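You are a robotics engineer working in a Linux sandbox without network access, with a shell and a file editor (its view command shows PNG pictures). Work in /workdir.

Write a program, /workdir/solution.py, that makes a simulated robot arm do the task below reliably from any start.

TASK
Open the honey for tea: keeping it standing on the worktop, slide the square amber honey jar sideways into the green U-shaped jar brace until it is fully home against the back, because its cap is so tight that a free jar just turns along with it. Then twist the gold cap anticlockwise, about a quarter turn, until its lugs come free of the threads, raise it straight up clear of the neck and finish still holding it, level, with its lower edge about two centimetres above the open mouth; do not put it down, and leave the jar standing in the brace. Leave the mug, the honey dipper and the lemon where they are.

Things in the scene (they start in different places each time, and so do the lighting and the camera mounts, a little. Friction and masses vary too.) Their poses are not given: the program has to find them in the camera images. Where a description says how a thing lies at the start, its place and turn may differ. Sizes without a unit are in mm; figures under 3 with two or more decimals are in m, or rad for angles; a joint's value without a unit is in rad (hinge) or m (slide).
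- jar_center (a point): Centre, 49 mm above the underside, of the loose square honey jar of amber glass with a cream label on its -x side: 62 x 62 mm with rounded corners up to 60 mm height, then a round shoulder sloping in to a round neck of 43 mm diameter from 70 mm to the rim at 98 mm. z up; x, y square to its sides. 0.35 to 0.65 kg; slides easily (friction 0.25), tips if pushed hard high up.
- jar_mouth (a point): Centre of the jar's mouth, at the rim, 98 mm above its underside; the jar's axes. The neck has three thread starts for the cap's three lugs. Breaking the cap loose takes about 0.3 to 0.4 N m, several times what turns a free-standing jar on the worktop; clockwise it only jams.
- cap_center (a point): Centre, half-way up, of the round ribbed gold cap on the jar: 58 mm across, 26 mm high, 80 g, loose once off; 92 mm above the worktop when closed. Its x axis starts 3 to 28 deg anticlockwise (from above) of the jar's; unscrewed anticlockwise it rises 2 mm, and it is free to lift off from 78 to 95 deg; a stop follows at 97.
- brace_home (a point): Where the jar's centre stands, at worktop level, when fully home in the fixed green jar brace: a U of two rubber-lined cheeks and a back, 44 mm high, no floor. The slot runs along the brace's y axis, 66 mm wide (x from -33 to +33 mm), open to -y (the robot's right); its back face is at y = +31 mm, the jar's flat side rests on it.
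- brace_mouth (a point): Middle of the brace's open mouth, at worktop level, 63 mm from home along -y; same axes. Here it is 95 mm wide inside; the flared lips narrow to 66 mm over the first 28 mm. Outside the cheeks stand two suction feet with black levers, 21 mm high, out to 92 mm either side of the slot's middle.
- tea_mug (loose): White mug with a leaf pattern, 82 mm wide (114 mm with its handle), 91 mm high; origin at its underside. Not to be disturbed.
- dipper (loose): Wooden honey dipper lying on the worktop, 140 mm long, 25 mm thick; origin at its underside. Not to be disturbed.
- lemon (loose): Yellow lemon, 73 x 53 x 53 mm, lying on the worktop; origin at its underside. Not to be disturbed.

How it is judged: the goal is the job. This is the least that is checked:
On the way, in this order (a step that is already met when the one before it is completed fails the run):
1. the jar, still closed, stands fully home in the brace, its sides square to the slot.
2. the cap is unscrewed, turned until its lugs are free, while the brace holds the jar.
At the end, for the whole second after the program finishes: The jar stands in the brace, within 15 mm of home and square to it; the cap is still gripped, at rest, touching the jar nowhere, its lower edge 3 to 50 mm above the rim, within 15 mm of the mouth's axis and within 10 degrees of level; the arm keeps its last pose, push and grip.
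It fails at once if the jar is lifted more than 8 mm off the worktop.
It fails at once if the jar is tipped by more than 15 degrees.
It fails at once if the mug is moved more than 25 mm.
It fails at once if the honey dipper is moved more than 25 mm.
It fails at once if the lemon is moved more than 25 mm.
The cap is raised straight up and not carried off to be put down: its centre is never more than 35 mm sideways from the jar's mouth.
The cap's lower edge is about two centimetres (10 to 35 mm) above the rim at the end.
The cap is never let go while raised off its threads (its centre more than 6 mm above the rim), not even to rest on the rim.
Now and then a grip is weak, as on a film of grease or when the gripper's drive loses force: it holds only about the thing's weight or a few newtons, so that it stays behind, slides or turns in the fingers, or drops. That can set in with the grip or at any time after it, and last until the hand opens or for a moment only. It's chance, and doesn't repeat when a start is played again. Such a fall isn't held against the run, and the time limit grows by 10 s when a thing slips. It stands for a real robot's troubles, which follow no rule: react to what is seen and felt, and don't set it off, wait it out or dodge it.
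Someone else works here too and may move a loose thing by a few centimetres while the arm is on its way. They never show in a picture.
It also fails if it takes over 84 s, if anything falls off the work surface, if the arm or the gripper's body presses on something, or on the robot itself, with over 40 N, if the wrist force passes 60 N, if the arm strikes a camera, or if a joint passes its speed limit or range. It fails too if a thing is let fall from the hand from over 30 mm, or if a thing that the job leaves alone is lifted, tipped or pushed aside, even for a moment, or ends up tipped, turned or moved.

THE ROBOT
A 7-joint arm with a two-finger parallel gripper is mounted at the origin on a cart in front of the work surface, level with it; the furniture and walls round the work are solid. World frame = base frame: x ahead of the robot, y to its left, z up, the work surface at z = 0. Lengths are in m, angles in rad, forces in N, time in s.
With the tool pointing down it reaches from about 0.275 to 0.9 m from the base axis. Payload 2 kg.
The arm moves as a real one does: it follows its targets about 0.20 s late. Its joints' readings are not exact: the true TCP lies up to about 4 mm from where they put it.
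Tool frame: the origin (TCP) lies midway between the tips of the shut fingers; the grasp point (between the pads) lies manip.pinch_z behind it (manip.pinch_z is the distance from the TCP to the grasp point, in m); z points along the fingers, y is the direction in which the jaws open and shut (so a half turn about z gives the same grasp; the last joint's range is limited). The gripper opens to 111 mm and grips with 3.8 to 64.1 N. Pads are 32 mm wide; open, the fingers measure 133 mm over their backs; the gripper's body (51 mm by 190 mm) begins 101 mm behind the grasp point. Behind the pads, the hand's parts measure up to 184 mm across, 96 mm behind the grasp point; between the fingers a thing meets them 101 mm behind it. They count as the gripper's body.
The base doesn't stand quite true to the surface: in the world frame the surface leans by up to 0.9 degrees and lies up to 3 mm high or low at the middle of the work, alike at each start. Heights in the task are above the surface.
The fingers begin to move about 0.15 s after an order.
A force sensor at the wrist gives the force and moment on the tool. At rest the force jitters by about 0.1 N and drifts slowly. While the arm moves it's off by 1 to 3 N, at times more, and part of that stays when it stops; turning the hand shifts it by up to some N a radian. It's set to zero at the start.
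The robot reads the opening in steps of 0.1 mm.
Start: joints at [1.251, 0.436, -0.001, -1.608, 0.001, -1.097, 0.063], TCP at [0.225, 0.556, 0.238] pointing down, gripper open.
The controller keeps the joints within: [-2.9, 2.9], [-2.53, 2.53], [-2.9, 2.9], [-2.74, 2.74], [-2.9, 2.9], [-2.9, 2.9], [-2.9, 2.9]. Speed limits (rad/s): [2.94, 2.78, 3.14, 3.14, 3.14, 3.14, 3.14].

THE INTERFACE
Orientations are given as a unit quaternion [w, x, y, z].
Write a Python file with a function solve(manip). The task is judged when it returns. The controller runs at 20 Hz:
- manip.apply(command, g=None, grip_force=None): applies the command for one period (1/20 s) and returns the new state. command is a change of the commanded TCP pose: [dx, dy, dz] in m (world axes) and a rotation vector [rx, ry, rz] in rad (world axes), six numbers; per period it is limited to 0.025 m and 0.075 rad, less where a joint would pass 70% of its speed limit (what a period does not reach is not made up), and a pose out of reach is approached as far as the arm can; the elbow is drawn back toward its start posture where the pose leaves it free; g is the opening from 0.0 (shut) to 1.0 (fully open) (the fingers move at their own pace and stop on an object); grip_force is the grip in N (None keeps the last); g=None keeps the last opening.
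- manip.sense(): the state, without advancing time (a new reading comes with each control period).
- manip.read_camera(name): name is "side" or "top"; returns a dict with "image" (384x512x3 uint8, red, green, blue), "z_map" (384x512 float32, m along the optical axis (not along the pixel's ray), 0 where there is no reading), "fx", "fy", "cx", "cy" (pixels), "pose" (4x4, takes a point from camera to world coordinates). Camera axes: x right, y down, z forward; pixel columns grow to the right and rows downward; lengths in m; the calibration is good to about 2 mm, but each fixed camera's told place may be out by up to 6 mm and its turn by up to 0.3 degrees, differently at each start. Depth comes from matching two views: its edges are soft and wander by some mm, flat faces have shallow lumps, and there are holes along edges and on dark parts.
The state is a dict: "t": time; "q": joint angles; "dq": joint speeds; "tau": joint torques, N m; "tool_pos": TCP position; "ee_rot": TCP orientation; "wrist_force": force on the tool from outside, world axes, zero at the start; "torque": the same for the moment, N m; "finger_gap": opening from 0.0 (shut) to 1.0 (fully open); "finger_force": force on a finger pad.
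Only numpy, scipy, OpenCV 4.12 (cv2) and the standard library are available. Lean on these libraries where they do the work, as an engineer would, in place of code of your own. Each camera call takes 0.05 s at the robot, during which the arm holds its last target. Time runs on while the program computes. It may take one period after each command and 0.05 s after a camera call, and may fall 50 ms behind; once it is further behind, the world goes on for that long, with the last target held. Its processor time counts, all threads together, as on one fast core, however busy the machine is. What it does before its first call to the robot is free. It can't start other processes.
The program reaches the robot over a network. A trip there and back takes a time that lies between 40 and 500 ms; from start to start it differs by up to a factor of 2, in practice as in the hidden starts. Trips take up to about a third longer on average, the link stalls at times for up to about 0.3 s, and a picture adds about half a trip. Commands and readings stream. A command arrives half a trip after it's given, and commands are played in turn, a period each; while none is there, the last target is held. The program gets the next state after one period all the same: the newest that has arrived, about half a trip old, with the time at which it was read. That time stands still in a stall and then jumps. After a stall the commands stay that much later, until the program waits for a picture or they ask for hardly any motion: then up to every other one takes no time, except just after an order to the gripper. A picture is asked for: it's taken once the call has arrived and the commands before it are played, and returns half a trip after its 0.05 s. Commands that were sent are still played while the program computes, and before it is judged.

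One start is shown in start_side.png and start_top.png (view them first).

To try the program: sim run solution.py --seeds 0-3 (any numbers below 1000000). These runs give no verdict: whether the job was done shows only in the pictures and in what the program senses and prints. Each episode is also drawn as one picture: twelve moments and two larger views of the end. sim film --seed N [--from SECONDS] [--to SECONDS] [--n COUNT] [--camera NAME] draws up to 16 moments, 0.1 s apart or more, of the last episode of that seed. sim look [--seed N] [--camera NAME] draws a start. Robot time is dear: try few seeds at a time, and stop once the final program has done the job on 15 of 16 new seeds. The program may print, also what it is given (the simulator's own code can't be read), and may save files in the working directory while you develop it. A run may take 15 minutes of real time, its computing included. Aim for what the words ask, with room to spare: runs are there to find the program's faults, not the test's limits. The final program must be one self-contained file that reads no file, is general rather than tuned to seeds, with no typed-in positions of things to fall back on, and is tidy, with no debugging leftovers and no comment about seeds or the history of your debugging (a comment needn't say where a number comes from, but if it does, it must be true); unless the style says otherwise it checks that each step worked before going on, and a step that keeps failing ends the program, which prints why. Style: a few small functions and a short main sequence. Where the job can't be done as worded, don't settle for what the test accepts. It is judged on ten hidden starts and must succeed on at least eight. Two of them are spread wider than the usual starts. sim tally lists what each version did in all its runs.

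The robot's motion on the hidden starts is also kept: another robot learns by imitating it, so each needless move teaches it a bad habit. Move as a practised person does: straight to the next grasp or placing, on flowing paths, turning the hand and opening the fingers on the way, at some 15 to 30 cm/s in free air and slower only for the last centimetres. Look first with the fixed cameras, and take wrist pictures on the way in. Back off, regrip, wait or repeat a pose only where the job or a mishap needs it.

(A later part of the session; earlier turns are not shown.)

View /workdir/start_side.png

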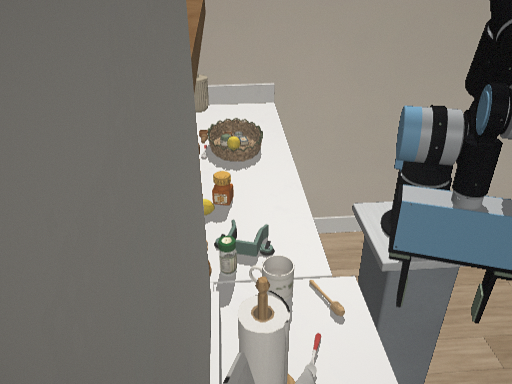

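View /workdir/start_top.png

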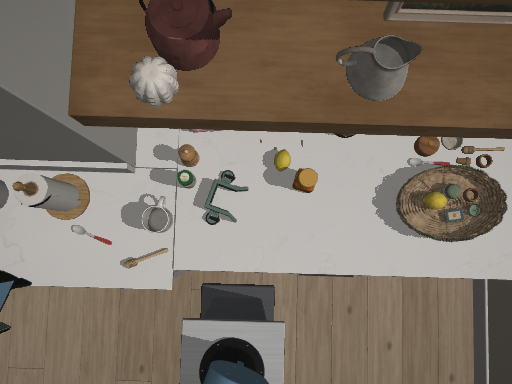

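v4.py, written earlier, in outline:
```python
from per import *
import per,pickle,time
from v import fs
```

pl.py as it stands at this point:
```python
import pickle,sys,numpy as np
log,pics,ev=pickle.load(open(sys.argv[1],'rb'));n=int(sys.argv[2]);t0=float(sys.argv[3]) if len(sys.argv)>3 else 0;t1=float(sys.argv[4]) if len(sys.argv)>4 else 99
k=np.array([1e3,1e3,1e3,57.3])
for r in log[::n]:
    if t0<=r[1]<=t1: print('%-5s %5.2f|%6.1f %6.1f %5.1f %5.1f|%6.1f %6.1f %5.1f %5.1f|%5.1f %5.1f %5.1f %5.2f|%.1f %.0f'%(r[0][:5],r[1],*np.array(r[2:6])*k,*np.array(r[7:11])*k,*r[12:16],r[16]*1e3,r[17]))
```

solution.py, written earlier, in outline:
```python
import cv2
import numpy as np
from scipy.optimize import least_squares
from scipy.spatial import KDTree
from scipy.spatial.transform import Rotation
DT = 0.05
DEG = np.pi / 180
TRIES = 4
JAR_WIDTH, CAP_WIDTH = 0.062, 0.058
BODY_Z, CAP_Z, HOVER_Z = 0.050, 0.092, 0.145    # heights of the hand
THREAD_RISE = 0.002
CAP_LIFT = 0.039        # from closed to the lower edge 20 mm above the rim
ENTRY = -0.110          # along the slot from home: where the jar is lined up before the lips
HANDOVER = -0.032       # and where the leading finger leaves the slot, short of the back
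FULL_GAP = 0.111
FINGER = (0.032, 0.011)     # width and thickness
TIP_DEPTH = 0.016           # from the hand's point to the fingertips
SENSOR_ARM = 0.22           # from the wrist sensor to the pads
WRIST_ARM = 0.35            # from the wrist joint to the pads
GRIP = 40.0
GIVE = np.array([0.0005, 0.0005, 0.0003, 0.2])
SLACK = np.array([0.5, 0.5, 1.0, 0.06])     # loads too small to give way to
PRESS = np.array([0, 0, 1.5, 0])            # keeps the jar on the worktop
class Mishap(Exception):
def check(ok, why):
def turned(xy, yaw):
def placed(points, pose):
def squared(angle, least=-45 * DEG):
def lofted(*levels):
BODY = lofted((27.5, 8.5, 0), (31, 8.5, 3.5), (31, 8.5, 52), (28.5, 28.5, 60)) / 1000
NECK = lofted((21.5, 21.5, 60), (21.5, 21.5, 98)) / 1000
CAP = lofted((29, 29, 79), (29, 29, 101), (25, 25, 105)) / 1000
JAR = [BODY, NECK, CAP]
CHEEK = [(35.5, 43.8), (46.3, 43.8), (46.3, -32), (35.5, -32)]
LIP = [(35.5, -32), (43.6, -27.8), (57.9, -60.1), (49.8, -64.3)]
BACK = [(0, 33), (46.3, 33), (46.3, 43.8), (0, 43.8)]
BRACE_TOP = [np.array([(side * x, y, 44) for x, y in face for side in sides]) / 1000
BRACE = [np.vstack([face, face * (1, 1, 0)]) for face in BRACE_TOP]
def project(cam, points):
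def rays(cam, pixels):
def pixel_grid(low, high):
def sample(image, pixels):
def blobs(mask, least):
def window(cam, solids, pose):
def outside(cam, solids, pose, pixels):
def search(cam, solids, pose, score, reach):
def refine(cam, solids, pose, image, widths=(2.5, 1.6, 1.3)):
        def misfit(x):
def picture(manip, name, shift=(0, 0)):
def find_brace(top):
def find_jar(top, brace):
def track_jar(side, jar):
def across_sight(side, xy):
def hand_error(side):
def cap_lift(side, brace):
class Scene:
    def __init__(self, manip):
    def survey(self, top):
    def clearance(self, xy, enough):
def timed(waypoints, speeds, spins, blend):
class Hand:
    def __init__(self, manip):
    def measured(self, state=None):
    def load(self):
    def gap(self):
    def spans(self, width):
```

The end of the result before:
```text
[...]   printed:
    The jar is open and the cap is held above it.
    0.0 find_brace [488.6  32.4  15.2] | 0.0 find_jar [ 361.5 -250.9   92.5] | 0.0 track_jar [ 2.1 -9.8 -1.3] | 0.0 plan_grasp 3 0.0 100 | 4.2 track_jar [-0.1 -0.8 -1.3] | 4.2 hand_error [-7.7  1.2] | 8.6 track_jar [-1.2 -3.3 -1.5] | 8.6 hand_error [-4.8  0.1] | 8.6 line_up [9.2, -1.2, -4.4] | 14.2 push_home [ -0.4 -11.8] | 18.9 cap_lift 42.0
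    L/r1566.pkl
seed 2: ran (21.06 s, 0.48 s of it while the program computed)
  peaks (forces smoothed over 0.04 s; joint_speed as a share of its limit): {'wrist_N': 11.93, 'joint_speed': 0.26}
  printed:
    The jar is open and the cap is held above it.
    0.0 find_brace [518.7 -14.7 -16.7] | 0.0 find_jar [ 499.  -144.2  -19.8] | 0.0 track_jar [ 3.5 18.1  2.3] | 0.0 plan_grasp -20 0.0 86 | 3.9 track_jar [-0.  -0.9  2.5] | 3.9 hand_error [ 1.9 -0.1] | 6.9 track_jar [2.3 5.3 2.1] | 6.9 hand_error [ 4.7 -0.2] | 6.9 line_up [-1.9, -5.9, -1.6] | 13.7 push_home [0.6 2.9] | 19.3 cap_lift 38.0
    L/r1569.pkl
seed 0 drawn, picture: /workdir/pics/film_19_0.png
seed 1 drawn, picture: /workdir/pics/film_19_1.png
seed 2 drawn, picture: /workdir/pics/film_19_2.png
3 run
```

```bash
cd /workdir; cat > pv.py <<'E'
import solution as S,pickle,sys,cv2,numpy as np
from v4 import draw
rows=[]
for f in sys.argv[1:]:
    log,pics,ev=pickle.load(open(f,'rb'));R=[]
    class M:
        def read_camera(s,n):return s.c
        def sense(s):return s.c['state']
    for n,tag,c,st in pics[2:]:
        if n!='side':continue
        m=M();m.c=c;c=S.picture(m,n);fits=[];o=S.refine
        def rf(cam,sol,*a,**k):
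            r=o(cam,sol,*a,**k);fits.append((sol,r[1]));return r
        S.refine=rf;p=np.r_[st['tool_pos'][:2],0];yaw=[r for r in log if r[1]<=st['t']][-1][10]
        sh=[]
        if tag in('take_jar','line_up'):
            sh=[(S.JAR,S.track_jar(c,np.r_[p[:2],yaw]))];S.hand_error(c);sh.append(fits[-1])
        S.refine=o
        s=5;uv=S.project(c,np.r_[p[:2],.085]).astype(int)
        im=cv2.resize(np.uint8(c['image'])[uv[1]-42:uv[1]+34,uv[0]-28:uv[0]+28],None,fx=s,fy=s,interpolation=cv2.INTER_NEAREST)
        for sol,pose in sh:
            for so in sol:
                H=cv2.convexHull(S.project(c,S.placed(so,pose)).astype('f4'))[:,0]
                cv2.polylines(im,[((H-uv+[28,42]+.5)*s).astype(int)],True,(0,255,255),1)
        cv2.putText(im,f[3:-4]+tag[:5],(2,14),0,.5,(255,0,0),1);R.append(im)
    rows+=R
while len(rows)%6:rows.append(rows[0]*0)
cv2.imwrite('t.png',np.vstack([np.hstack(rows[i:i+6]) for i in range(0,len(rows),6)])[...,::-1])
E
python pv.py L/r1565.pkl L/r1566.pkl L/r1569.pkl; python pl.py L/r1566.pkl 3 5.5; python pl.py L/r1565.pkl 3 8 17
```

View /workdir/t.png

```text
take_  5.57| 369.2 -252.1  61.1   2.5| 368.9 -251.8  93.7   2.5| -0.2  -0.0   0.4 -0.03|100.0 0
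take_  5.71| 369.2 -252.1  52.7   2.5| 368.7 -251.7  78.2   2.5| -0.2  -0.0  -1.1 -0.04|100.0 0
take_  5.87| 369.2 -252.1  50.1   2.5| 369.2 -251.8  66.1   2.5| -0.2  -0.0  -0.1 -0.03|100.0 0
take_  5.99| 369.2 -252.1  50.0   2.5| 369.5 -251.7  58.4   2.5| -0.1  -0.0  -0.0 -0.04|100.0 0
take_  6.17| 369.2 -252.1  50.0   2.5| 369.3 -251.4  52.2   2.5| -0.2  -0.0  -0.3 -0.04|100.0 0
take_  6.31| 369.2 -252.1  50.0   2.5| 369.4 -251.6  51.1   2.5| -0.0   0.0   0.2  0.00|88.3 0
take_  6.45| 369.2 -252.1  50.0   2.5| 369.9 -252.3  50.7   2.5| -1.2  -2.6   7.2  0.04|61.8 40
line_  6.60| 369.3 -252.0  50.0   2.5| 369.9 -252.3  50.7   2.5|  0.2  -3.7   1.3  0.02|61.8 40
line_  6.76| 371.7 -249.8  50.0   2.6| 369.8 -252.0  50.8   2.5|  0.6  -3.9   1.8  0.02|61.8 40
line_  6.91| 381.6 -240.6  50.0   3.0| 369.8 -251.8  50.8   2.5|  0.6  -4.1   1.7  0.03|61.8 40
line_  7.06| 398.9 -224.4  50.0   3.8| 370.4 -250.7  50.8   2.5| -2.0  -4.3   4.7 -0.06|61.8 40
line_  7.22| 418.5 -205.9  50.1   4.7| 376.5 -243.5  50.9   2.6| -0.9  -1.5  -4.5 -0.02|61.8 40
line_  7.35| 437.8 -187.1  49.9   5.6| 390.4 -230.7  50.8   3.3| -0.3  -0.5  -5.8 -0.01|61.8 40
line_  7.51| 456.9 -168.0  49.6   6.7| 410.9 -212.3  50.7   4.4| -0.4  -1.1  -3.4 -0.02|61.8 40
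line_  7.66| 475.5 -148.4  49.5   7.9| 430.1 -193.7  50.7   5.4| -0.6  -1.6  -2.1 -0.03|61.8 40
line_  7.80| 493.3 -128.2  49.4   9.4| 448.2 -176.1  50.6   6.3| -0.9  -2.2   0.7 -0.03|61.8 40
line_  7.93| 509.3 -106.9  49.4  11.2| 464.9 -159.7  50.5   7.3| -1.3  -3.2   2.9 -0.05|61.8 40
line_  8.11| 520.3  -87.8  49.4  13.4| 486.1 -137.2  50.4   8.8| -1.5  -4.2   5.6 -0.05|61.8 40
line_  8.26| 524.6  -77.3  49.6  14.8| 502.9 -116.5  50.4  10.5| -1.3  -4.7   6.4 -0.05|61.8 40
line_  8.40| 525.2  -75.0  49.8  15.2| 515.5  -97.4  50.4  12.4| -0.8  -4.6   7.0 -0.03|61.8 40
line_  8.55| 525.2  -74.9  49.8  15.2| 523.0  -82.4  50.4  14.2| -0.3  -4.2   5.0 -0.03|61.8 40
slide  9.11| 524.8  -73.7  50.2  15.2| 525.7  -75.2  50.4  15.2| -1.1  -5.5  12.4 -0.05|61.8 40
slide  9.26| 523.5  -67.5  50.6  15.2| 525.8  -75.1  50.4  15.2| -1.1  -4.9  10.4 -0.03|61.8 40
slide  9.38| 521.7  -58.8  50.8  15.2| 526.1  -74.1  50.4  15.2|  1.1  -4.6   5.0 -0.03|61.8 40
slide  9.57| 520.0  -50.2  50.9  15.2| 524.3  -67.9  50.5  15.1|  1.7  -2.8  -0.3  0.00|61.8 40
slide  9.71| 518.2  -42.5  50.8  15.2| 521.4  -59.2  50.7  15.2|  0.6  -0.8  -4.4  0.00|61.8 40
slide  9.87| 516.4  -35.8  50.5  15.2| 519.6  -50.3  50.9  15.2|  0.1   0.1  -7.0  0.02|61.8 40
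slide 10.02| 514.9  -30.3  50.2  15.2| 518.5  -43.6  51.2  15.2|  0.2   0.0  -7.2  0.02|61.8 40
slide 10.16| 513.5  -25.3  49.8  15.2| 517.1  -37.7  51.2  15.2|  0.1   0.1  -6.6  0.01|61.8 40
slide 10.31| 512.2  -20.2  49.5  15.2| 515.6  -32.0  51.0  15.2|  0.1   0.0  -7.0  0.02|61.8 40
slide 10.46| 510.8  -15.1  49.2  15.2| 514.5  -27.1  50.8  15.2|  0.1  -1.7  -4.4  0.01|61.8 40
slide 10.61| 509.4  -10.1  49.1  15.2| 513.3  -22.6  50.8  15.2|  0.0  -4.3  -0.2  0.00|61.8 40
slide 10.76| 507.9   -5.0  49.1  15.2| 512.0  -18.1  50.8  15.2| -0.6  -6.4   6.1 -0.00|61.8 40
slide 10.91| 506.5   -0.2  49.3  15.2| 510.8  -13.4  50.8  15.2| -0.9  -6.7   8.5  0.01|61.8 40
slide 11.06| 505.6    2.3  49.5  15.2| 509.4   -8.4  50.9  15.2| -0.9  -6.6   8.8  0.01|61.8 40
slide 11.22| 505.4    2.6  49.8  15.2| 508.0   -3.0  50.9  15.2| -0.4  -5.9   6.8  0.01|61.8 40
slide 11.35| 505.4    2.6  49.8  15.2| 507.0    0.6  50.9  15.2|  0.1  -5.7   4.1  0.02|61.8 40
slide 11.51| 505.4    2.6  49.8  15.2| 506.6    2.2  50.9  15.2|  0.7  -6.7   5.7  0.02|61.8 40
slide 11.66| 505.4    2.6  49.8  15.2| 505.8    3.9  50.4  15.3| -0.0   0.0   0.2  0.01|74.7 0
slide 11.82| 504.9    2.4  54.5  15.2| 505.5    4.1  50.3  15.2|  0.0  -0.0   0.1  0.01|75.9 0
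slide 11.96| 503.3    2.0  70.7  15.2| 505.5    3.8  50.4  15.2|  0.0  -0.0   0.2  0.01|76.0 0
slide 12.10| 501.6    1.5  87.0  15.2| 504.9    3.3  53.0  15.2|  0.1  -0.1  -0.9  0.01|76.0 0
slide 12.27| 501.2    1.4  91.8  15.2| 502.8    2.8  66.3  15.2|  0.1  -0.0  -0.4  0.02|76.0 0
push_ 12.42| 501.2    1.4  91.8  15.2| 503.0    2.0  83.2  15.2|  0.0  -0.0   1.6  0.02|76.0 0
push_ 12.57| 501.2    1.4  91.8  15.2| 502.6    2.1  91.4  15.2|  0.1  -0.0   1.0  0.02|76.0 0
push_ 12.69| 501.2    1.4  91.8  15.2| 501.5    1.9  92.0  15.2|  0.0   0.0  -0.5  0.00|66.2 0
push_ 12.85| 501.2    1.4  91.8  15.2| 501.4    1.7  92.0  15.2|  0.8   0.2  -2.0  0.01|58.0 40
push_ 13.01| 500.8    2.9  91.7  15.2| 501.4    1.7  92.0  15.2|  0.7  -0.3  -2.1  0.01|58.0 40
push_ 13.16| 499.3    8.2  91.5  15.2| 501.3    1.9  92.1  15.2|  0.2  -0.4  -6.3 -0.01|58.0 40
push_ 13.31| 497.8   14.0  91.2  15.2| 500.7    2.4  92.2  15.1|  0.4  -0.5  -6.8 -0.01|58.0 40
push_ 13.43| 496.2   19.7  90.9  15.2| 499.7    5.1  92.2  15.1|  0.1  -0.7  -6.2 -0.01|58.0 40
push_ 13.57| 494.7   25.1  90.6  15.2| 498.8   10.7  92.2  15.2|  0.2  -0.9  -4.7 -0.01|58.0 40
push_ 13.76| 494.1   27.3  90.5  15.2| 497.1   17.6  92.2  15.2| -0.6  -4.3   1.7 -0.02|58.0 40
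push_ 13.90| 493.9   27.6  90.6  15.2| 495.9   22.3  92.1  15.2| -1.3  -6.6   6.0 -0.03|58.0 40
push_ 14.03| 495.1   22.3  90.8  15.2| 495.1   25.3  92.1  15.3| -1.2  -6.9   7.1 -0.03|58.0 40
unscr 14.21| 495.4   20.6  91.1  15.2| 495.0   25.9  92.3  15.3| -0.2  -9.9   5.9  0.01|58.0 40
unscr 14.36| 495.4   20.3  91.2  16.8| 495.1   25.0  92.1  15.3| -1.2   0.0   4.3  0.00|58.0 40
unscr 14.48| 495.3   20.5  91.5  22.3| 495.8   24.0  92.0  15.3| -1.0   2.4   6.4  0.01|58.0 40
unscr 14.65| 495.2   20.8  91.9  30.3| 496.3   23.0  92.1  16.3| -1.2   1.0   3.4 -0.02|58.0 40
unscr 14.80| 495.2   20.9  92.2  38.6| 496.2   22.7  92.2  20.2|  0.2   0.0   2.2 -0.04|58.0 40
unscr 14.95| 495.2   21.0  92.4  46.8| 496.1   22.8  92.5  26.8|  0.6  -0.2  -1.3 -0.04|58.0 40
unscr 15.10| 495.2   21.1  92.6  55.1| 495.7   22.9  92.7  34.6|  0.5  -0.1  -1.5 -0.03|58.0 40
unscr 15.26| 495.2   21.2  92.7  63.3| 495.6   22.9  92.9  43.2|  0.2   0.0  -1.8 -0.01|58.0 40
unscr 15.42| 495.2   21.3  92.8  71.0| 495.7   23.0  93.2  51.9|  0.2   0.1   0.5 -0.00|58.0 40
unscr 15.53| 495.2   21.5  92.9  76.1| 495.9   23.0  93.4  58.3|  0.3   0.1   0.8  0.02|58.0 40
unscr 15.72| 495.2   21.6  92.9  78.9| 495.8   23.1  93.6  67.8|  0.2   0.2  -0.4  0.01|58.0 40
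unscr 15.86| 495.2   21.7  92.9  81.3| 495.8   23.1  93.7  73.4|  0.2   0.1  -0.5  0.01|58.0 40
unscr 15.97| 495.2   21.8  92.8  83.7| 495.7   23.3  93.7  76.5| -0.7   0.8  -0.1 -0.05|58.0 40
unscr 16.16| 495.1   21.9  92.8  86.1| 495.4   22.6  93.6  80.0| -1.1  -4.6   1.2 -0.37|58.0 40
unscr 16.31| 495.0   21.6  92.8  84.4| 495.1   22.3  93.6  82.5| -1.2  -7.8   2.2 -0.75|58.0 40
unscr 16.44| 494.9   21.3  92.8  78.3| 495.0   22.0  93.7  84.3| -0.5  -5.5   0.9 -1.33|58.0 40
unscr 16.58| 494.9   21.1  92.7  71.6| 494.9   21.9  93.9  84.5|  1.5  -3.4  -7.2 -1.15|58.0 40
unscr 16.74| 494.9   21.1  92.5  67.4| 494.9   21.8  94.0  81.0| -0.7  -2.0  -1.6 -0.08|58.0 40
raise 16.90| 494.9   21.1  92.6  67.0| 495.5   22.7  93.9  75.0| -0.7  -0.9  -1.7  0.01|58.0 40
raise 17.05| 494.9   21.1  96.0  67.0| 495.4   22.8  93.6  70.2| -0.5  -0.4  -0.2  0.02|58.0 40
raise 17.21| 494.9   21.1  97.4  67.0| 495.3   22.8  93.6  68.0| -0.2   0.1  -0.7  0.02|58.0 40
raise 17.36| 494.9   21.1  97.4  67.0| 494.9   21.9  94.7  67.3|  0.1   0.0  -2.4  0.01|58.0 40
raise 17.52| 494.9   21.1  97.4  67.0| 495.1   21.4  97.0  67.0|  0.1  -0.0  -1.8  0.01|58.0 40
raise 17.66| 494.9   21.1  97.4  67.0| 495.2   21.4  97.9  67.0|  0.1   0.0  -2.0  0.01|58.0 40
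raise 17.81| 494.9   21.1  98.7  67.0| 495.2   21.5  98.4  67.0|  0.1   0.1  -1.8  0.02|58.0 40
raise 17.95| 494.9   21.1 105.0  67.0| 495.4   21.5  98.7  67.0|  0.1   0.0  -1.8  0.02|58.0 40
raise 18.11| 494.9   21.1 113.9  67.0| 495.2   21.5  99.2  67.0|  0.1   0.0  -1.8  0.02|58.0 40
raise 18.25| 494.9   21.1 122.7  67.0| 494.4   21.4 101.3  67.0|  0.1   0.0  -1.9  0.01|58.0 40
raise 18.41| 494.9   21.1 128.4  67.0| 494.9   21.4 109.7  67.0|  0.1  -0.0  -1.9  0.02|58.0 40
raise 18.56| 494.9   21.1 129.4  67.0| 495.4   21.5 119.1  67.0|  0.1  -0.0  -1.7  0.02|58.0 40
raise 18.69| 494.9   21.1 129.4  67.0| 495.5   21.5 125.7  67.0|  0.1  -0.0  -1.4  0.01|58.0 40
raise 18.85| 494.9   21.1 129.4  67.0| 495.4   21.5 129.2  67.0|  0.1  -0.0  -1.6  0.01|58.0 40
slide  8.23| 422.5 -161.3  49.9 -19.8| 423.3 -162.9  51.8 -19.8|  0.8  -3.3   6.0  0.06|61.8 40
slide  8.38| 423.4 -158.8  50.1 -19.8| 423.3 -162.9  51.8 -19.9|  0.8  -3.6   5.9  0.09|61.8 40
slide  8.54| 425.9 -151.5  50.2 -19.8| 423.1 -162.4  51.8 -19.9| -0.3  -3.9   5.2  0.07|61.8 40
slide  8.69| 428.7 -143.0  50.3 -19.8| 423.3 -159.6  51.8 -20.0| -2.6  -4.6   6.5  0.08|61.8 40
slide  8.83| 431.3 -135.2  50.5 -19.8| 425.0 -153.4  51.8 -20.0| -2.7  -4.3   5.3  0.06|61.8 40
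slide  8.98| 433.7 -128.3  50.6 -19.8| 427.6 -145.1  51.8 -20.0| -2.6  -4.1   5.2  0.05|61.8 40
slide  9.12| 435.7 -122.6  50.8 -19.8| 430.4 -137.2  51.8 -19.9| -2.7  -4.4   6.5  0.05|61.8 40
slide  9.29| 437.5 -117.6  50.9 -19.8| 432.8 -129.3  51.8 -19.9| -2.3  -4.5   5.7  0.03|61.8 40
slide  9.44| 439.2 -112.6  51.1 -19.8| 434.5 -123.6  51.8 -19.9| -2.3  -4.9   6.7  0.03|61.8 40
slide  9.57| 441.0 -107.7  51.3 -19.8| 435.8 -118.9  51.9 -19.9| -2.0  -4.5   4.6  0.03|61.8 40
slide  9.73| 442.8 -102.8  51.3 -19.8| 438.1 -113.1  51.9 -19.8| -2.6  -7.3  -3.6  0.23|61.8 40
slide  9.89| 444.6  -97.9  51.0 -19.8| 440.6 -107.4  52.1 -19.9|  0.3  -0.7  -6.1 -0.02|61.8 40
slide 10.04| 446.4  -93.0  50.7 -19.8| 442.5 -102.6  52.1 -19.8| -0.0  -0.3  -6.3 -0.02|61.8 40
slide 10.18| 447.7  -89.4  50.5 -19.8| 444.2  -98.7  51.9 -19.8| -1.2  -2.0  -1.5 -0.00|61.8 40
slide 10.34| 447.9  -88.7  50.5 -19.8| 446.5  -93.9  51.9 -19.8| -2.6  -4.3   5.3  0.03|61.8 40
slide 10.47| 447.9  -88.6  50.5 -19.8| 447.9  -90.9  51.9 -19.7| -3.2  -5.2   8.7  0.04|61.8 40
slide 10.63| 447.9  -88.6  50.5 -19.8| 448.4  -89.7  51.9 -19.7| -5.2  -7.3  14.9  0.05|61.8 40
slide 10.78| 447.9  -88.6  50.5 -19.8| 449.0  -87.9  51.5 -19.7|  0.1  -0.3   0.5 -0.01|73.2 0
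slide 10.94| 447.4  -88.5  55.2 -19.8| 448.6  -87.3  50.9 -19.7| -0.0  -0.3   0.1 -0.02|75.9 0
slide 11.07| 445.8  -87.9  71.4 -19.8| 448.1  -87.9  50.8 -19.8| -0.1  -0.3  -0.2 -0.03|76.0 0
slide 11.23| 444.2  -87.3  87.7 -19.8| 445.8  -87.4  54.9 -19.8| -0.1  -0.3  -0.2 -0.03|76.0 0
slide 11.39| 443.8  -87.2  92.5 -19.8| 445.8  -86.9  69.6 -19.8|  0.2  -0.3   0.1 -0.03|76.0 0
push_ 11.53| 443.8  -87.2  92.5 -19.8| 445.5  -86.8  84.2 -19.8|  0.2  -0.3   0.5 -0.02|76.0 0
push_ 11.69| 443.8  -87.2  92.5 -19.8| 445.0  -86.4  91.8 -19.7|  0.3  -0.4   0.8 -0.02|76.0 0
push_ 11.84| 443.8  -87.2  92.5 -19.8| 443.5  -87.1  92.4 -19.8|  0.5   0.8  -0.4  0.02|57.6 40
push_ 11.99| 443.8  -87.1  92.5 -19.8| 443.6  -86.9  92.5 -19.8| -0.1  -0.6  -4.8 -0.01|57.6 40
push_ 12.14| 444.8  -84.2  92.2 -19.8| 444.0  -86.6  92.8 -19.8|  0.1   0.1  -7.4  0.00|57.6 40
push_ 12.29| 446.8  -78.7  91.8 -19.8| 444.0  -86.4  93.0 -19.8| -0.2  -0.1  -7.3  0.00|57.6 40
push_ 12.43| 448.8  -73.0  91.5 -19.8| 444.4  -84.9  92.9 -19.9| -0.2  -0.2  -7.3 -0.00|57.6 40
push_ 12.58| 450.9  -67.4  91.1 -19.8| 445.7  -79.5  92.7 -19.9| -0.2   0.0  -7.4 -0.00|57.6 40
push_ 12.73| 452.5  -63.0  90.8 -19.8| 448.4  -73.6  92.8 -19.8| -0.1   0.1  -6.9  0.00|57.6 40
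push_ 12.88| 453.0  -61.5  90.5 -19.8| 451.0  -68.5  92.4 -19.7| -1.0  -1.8   0.9 -0.00|57.6 40
push_ 13.03| 453.3  -60.6  90.6 -19.8| 452.9  -64.7  92.3 -19.7| -1.9  -3.9   7.8 -0.01|57.6 40
push_ 13.18| 453.7  -59.6  90.8 -19.8| 453.9  -62.7  92.3 -19.8| -1.7  -4.1   9.2 -0.02|57.6 40
push_ 13.32| 454.0  -58.6  91.2 -19.8| 454.4  -61.8  92.3 -19.8| -2.1  -4.6  10.8 -0.01|57.6 40
push_ 13.48| 454.4  -57.6  91.6 -19.8| 454.8  -60.9  92.3 -19.8| -2.3  -4.8  11.8 -0.02|57.6 40
push_ 13.64| 454.7  -56.6  92.0 -19.8| 455.3  -59.9  92.3 -19.8| -1.8  -4.9  11.1 -0.02|57.6 40
push_ 13.78| 455.1  -55.6  92.3 -19.8| 455.7  -58.9  92.3 -19.8| -0.9  -4.1   8.0 -0.02|57.6 40
push_ 13.93| 454.9  -56.5  92.6 -19.8| 455.9  -58.3  92.5 -19.8| -0.7  -7.4   4.3  0.05|57.6 40
push_ 14.09| 454.5  -58.1  92.7 -19.8| 456.1  -57.8  92.7 -19.7| -0.7  -9.2   1.9  0.06|57.6 40
unscr 14.22| 454.5  -58.6  92.7 -19.1| 456.2  -57.6  92.9 -19.7| -0.9  -8.1  -1.1  0.07|57.6 40
unscr 14.38| 454.5  -58.9  92.7 -15.0| 456.1  -57.8  92.9 -19.7| -0.6  -5.2  -3.2  0.04|57.6 40
unscr 14.54| 454.6  -59.1  92.7  -7.4| 455.8  -57.8  93.0 -18.6|  0.8  -3.8  -5.0 -0.05|57.6 40
unscr 14.69| 454.6  -59.2  92.7   0.8| 454.9  -57.8  93.1 -14.8|  0.7  -3.4  -4.2 -0.07|57.6 40
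unscr 14.82| 454.7  -59.2  92.7   9.1| 455.0  -58.1  93.2  -9.0|  0.7  -3.4  -3.4 -0.08|57.6 40
unscr 14.97| 454.8  -59.3  92.7  17.3| 455.1  -58.5  93.4  -1.3|  0.3  -3.8  -1.9 -0.05|57.6 40
unscr 15.13| 454.8  -59.4  92.9  25.6| 455.1  -58.9  93.6   7.3| -0.1  -4.2  -0.4 -0.03|57.6 40
unscr 15.29| 454.8  -59.6  93.1  33.6| 455.2  -59.4  93.8  16.0| -0.1  -5.2   0.6 -0.03|57.6 40
unscr 15.44| 454.8  -59.8  93.2  39.8| 455.4  -59.8  94.0  24.2| -0.2  -5.8   2.0 -0.00|57.6 40
unscr 15.57| 454.8  -60.1  93.3  43.1| 455.3  -60.1  94.2  31.2| -0.2  -6.1   2.0  0.01|57.6 40
unscr 15.72| 454.8  -60.3  93.3  45.6| 455.7  -60.4  94.5  37.5|  0.2  -5.5   1.2  0.03|57.6 40
unscr 15.88| 454.8  -60.6  93.3  48.0| 455.9  -60.6  94.6  41.9|  0.3  -5.0   0.7  0.04|57.6 40
unscr 16.03| 454.9  -60.7  93.3  50.4| 456.0  -60.7  94.6  44.9|  0.6  -4.8   1.0  0.05|57.6 40
unscr 16.18| 454.9  -60.9  93.3  52.8| 456.1  -60.8  94.6  47.4|  0.7  -4.7   0.9  0.05|57.6 40
unscr 16.33| 455.0  -61.1  93.4  55.2| 456.1  -60.9  94.6  49.9|  0.7  -4.4   1.0  0.06|57.6 40
unscr 16.49| 455.1  -61.2  93.4  57.6| 456.1  -61.0  94.6  52.4|  0.9  -3.8   0.8  0.06|57.6 40
unscr 16.63| 455.2  -61.3  93.4  60.0| 456.1  -61.0  94.6  54.7|  1.0  -2.4   0.3  0.06|57.6 40
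unscr 16.78| 455.3  -61.4  93.4  62.4| 456.1  -61.2  94.6  57.0|  1.5  -5.3   0.9 -0.22|57.6 40
unscr 16.93| 455.4  -61.6  93.4  63.8| 456.1  -61.3  94.6  59.2|  1.1  -6.8   1.3 -0.33|57.6 40
```

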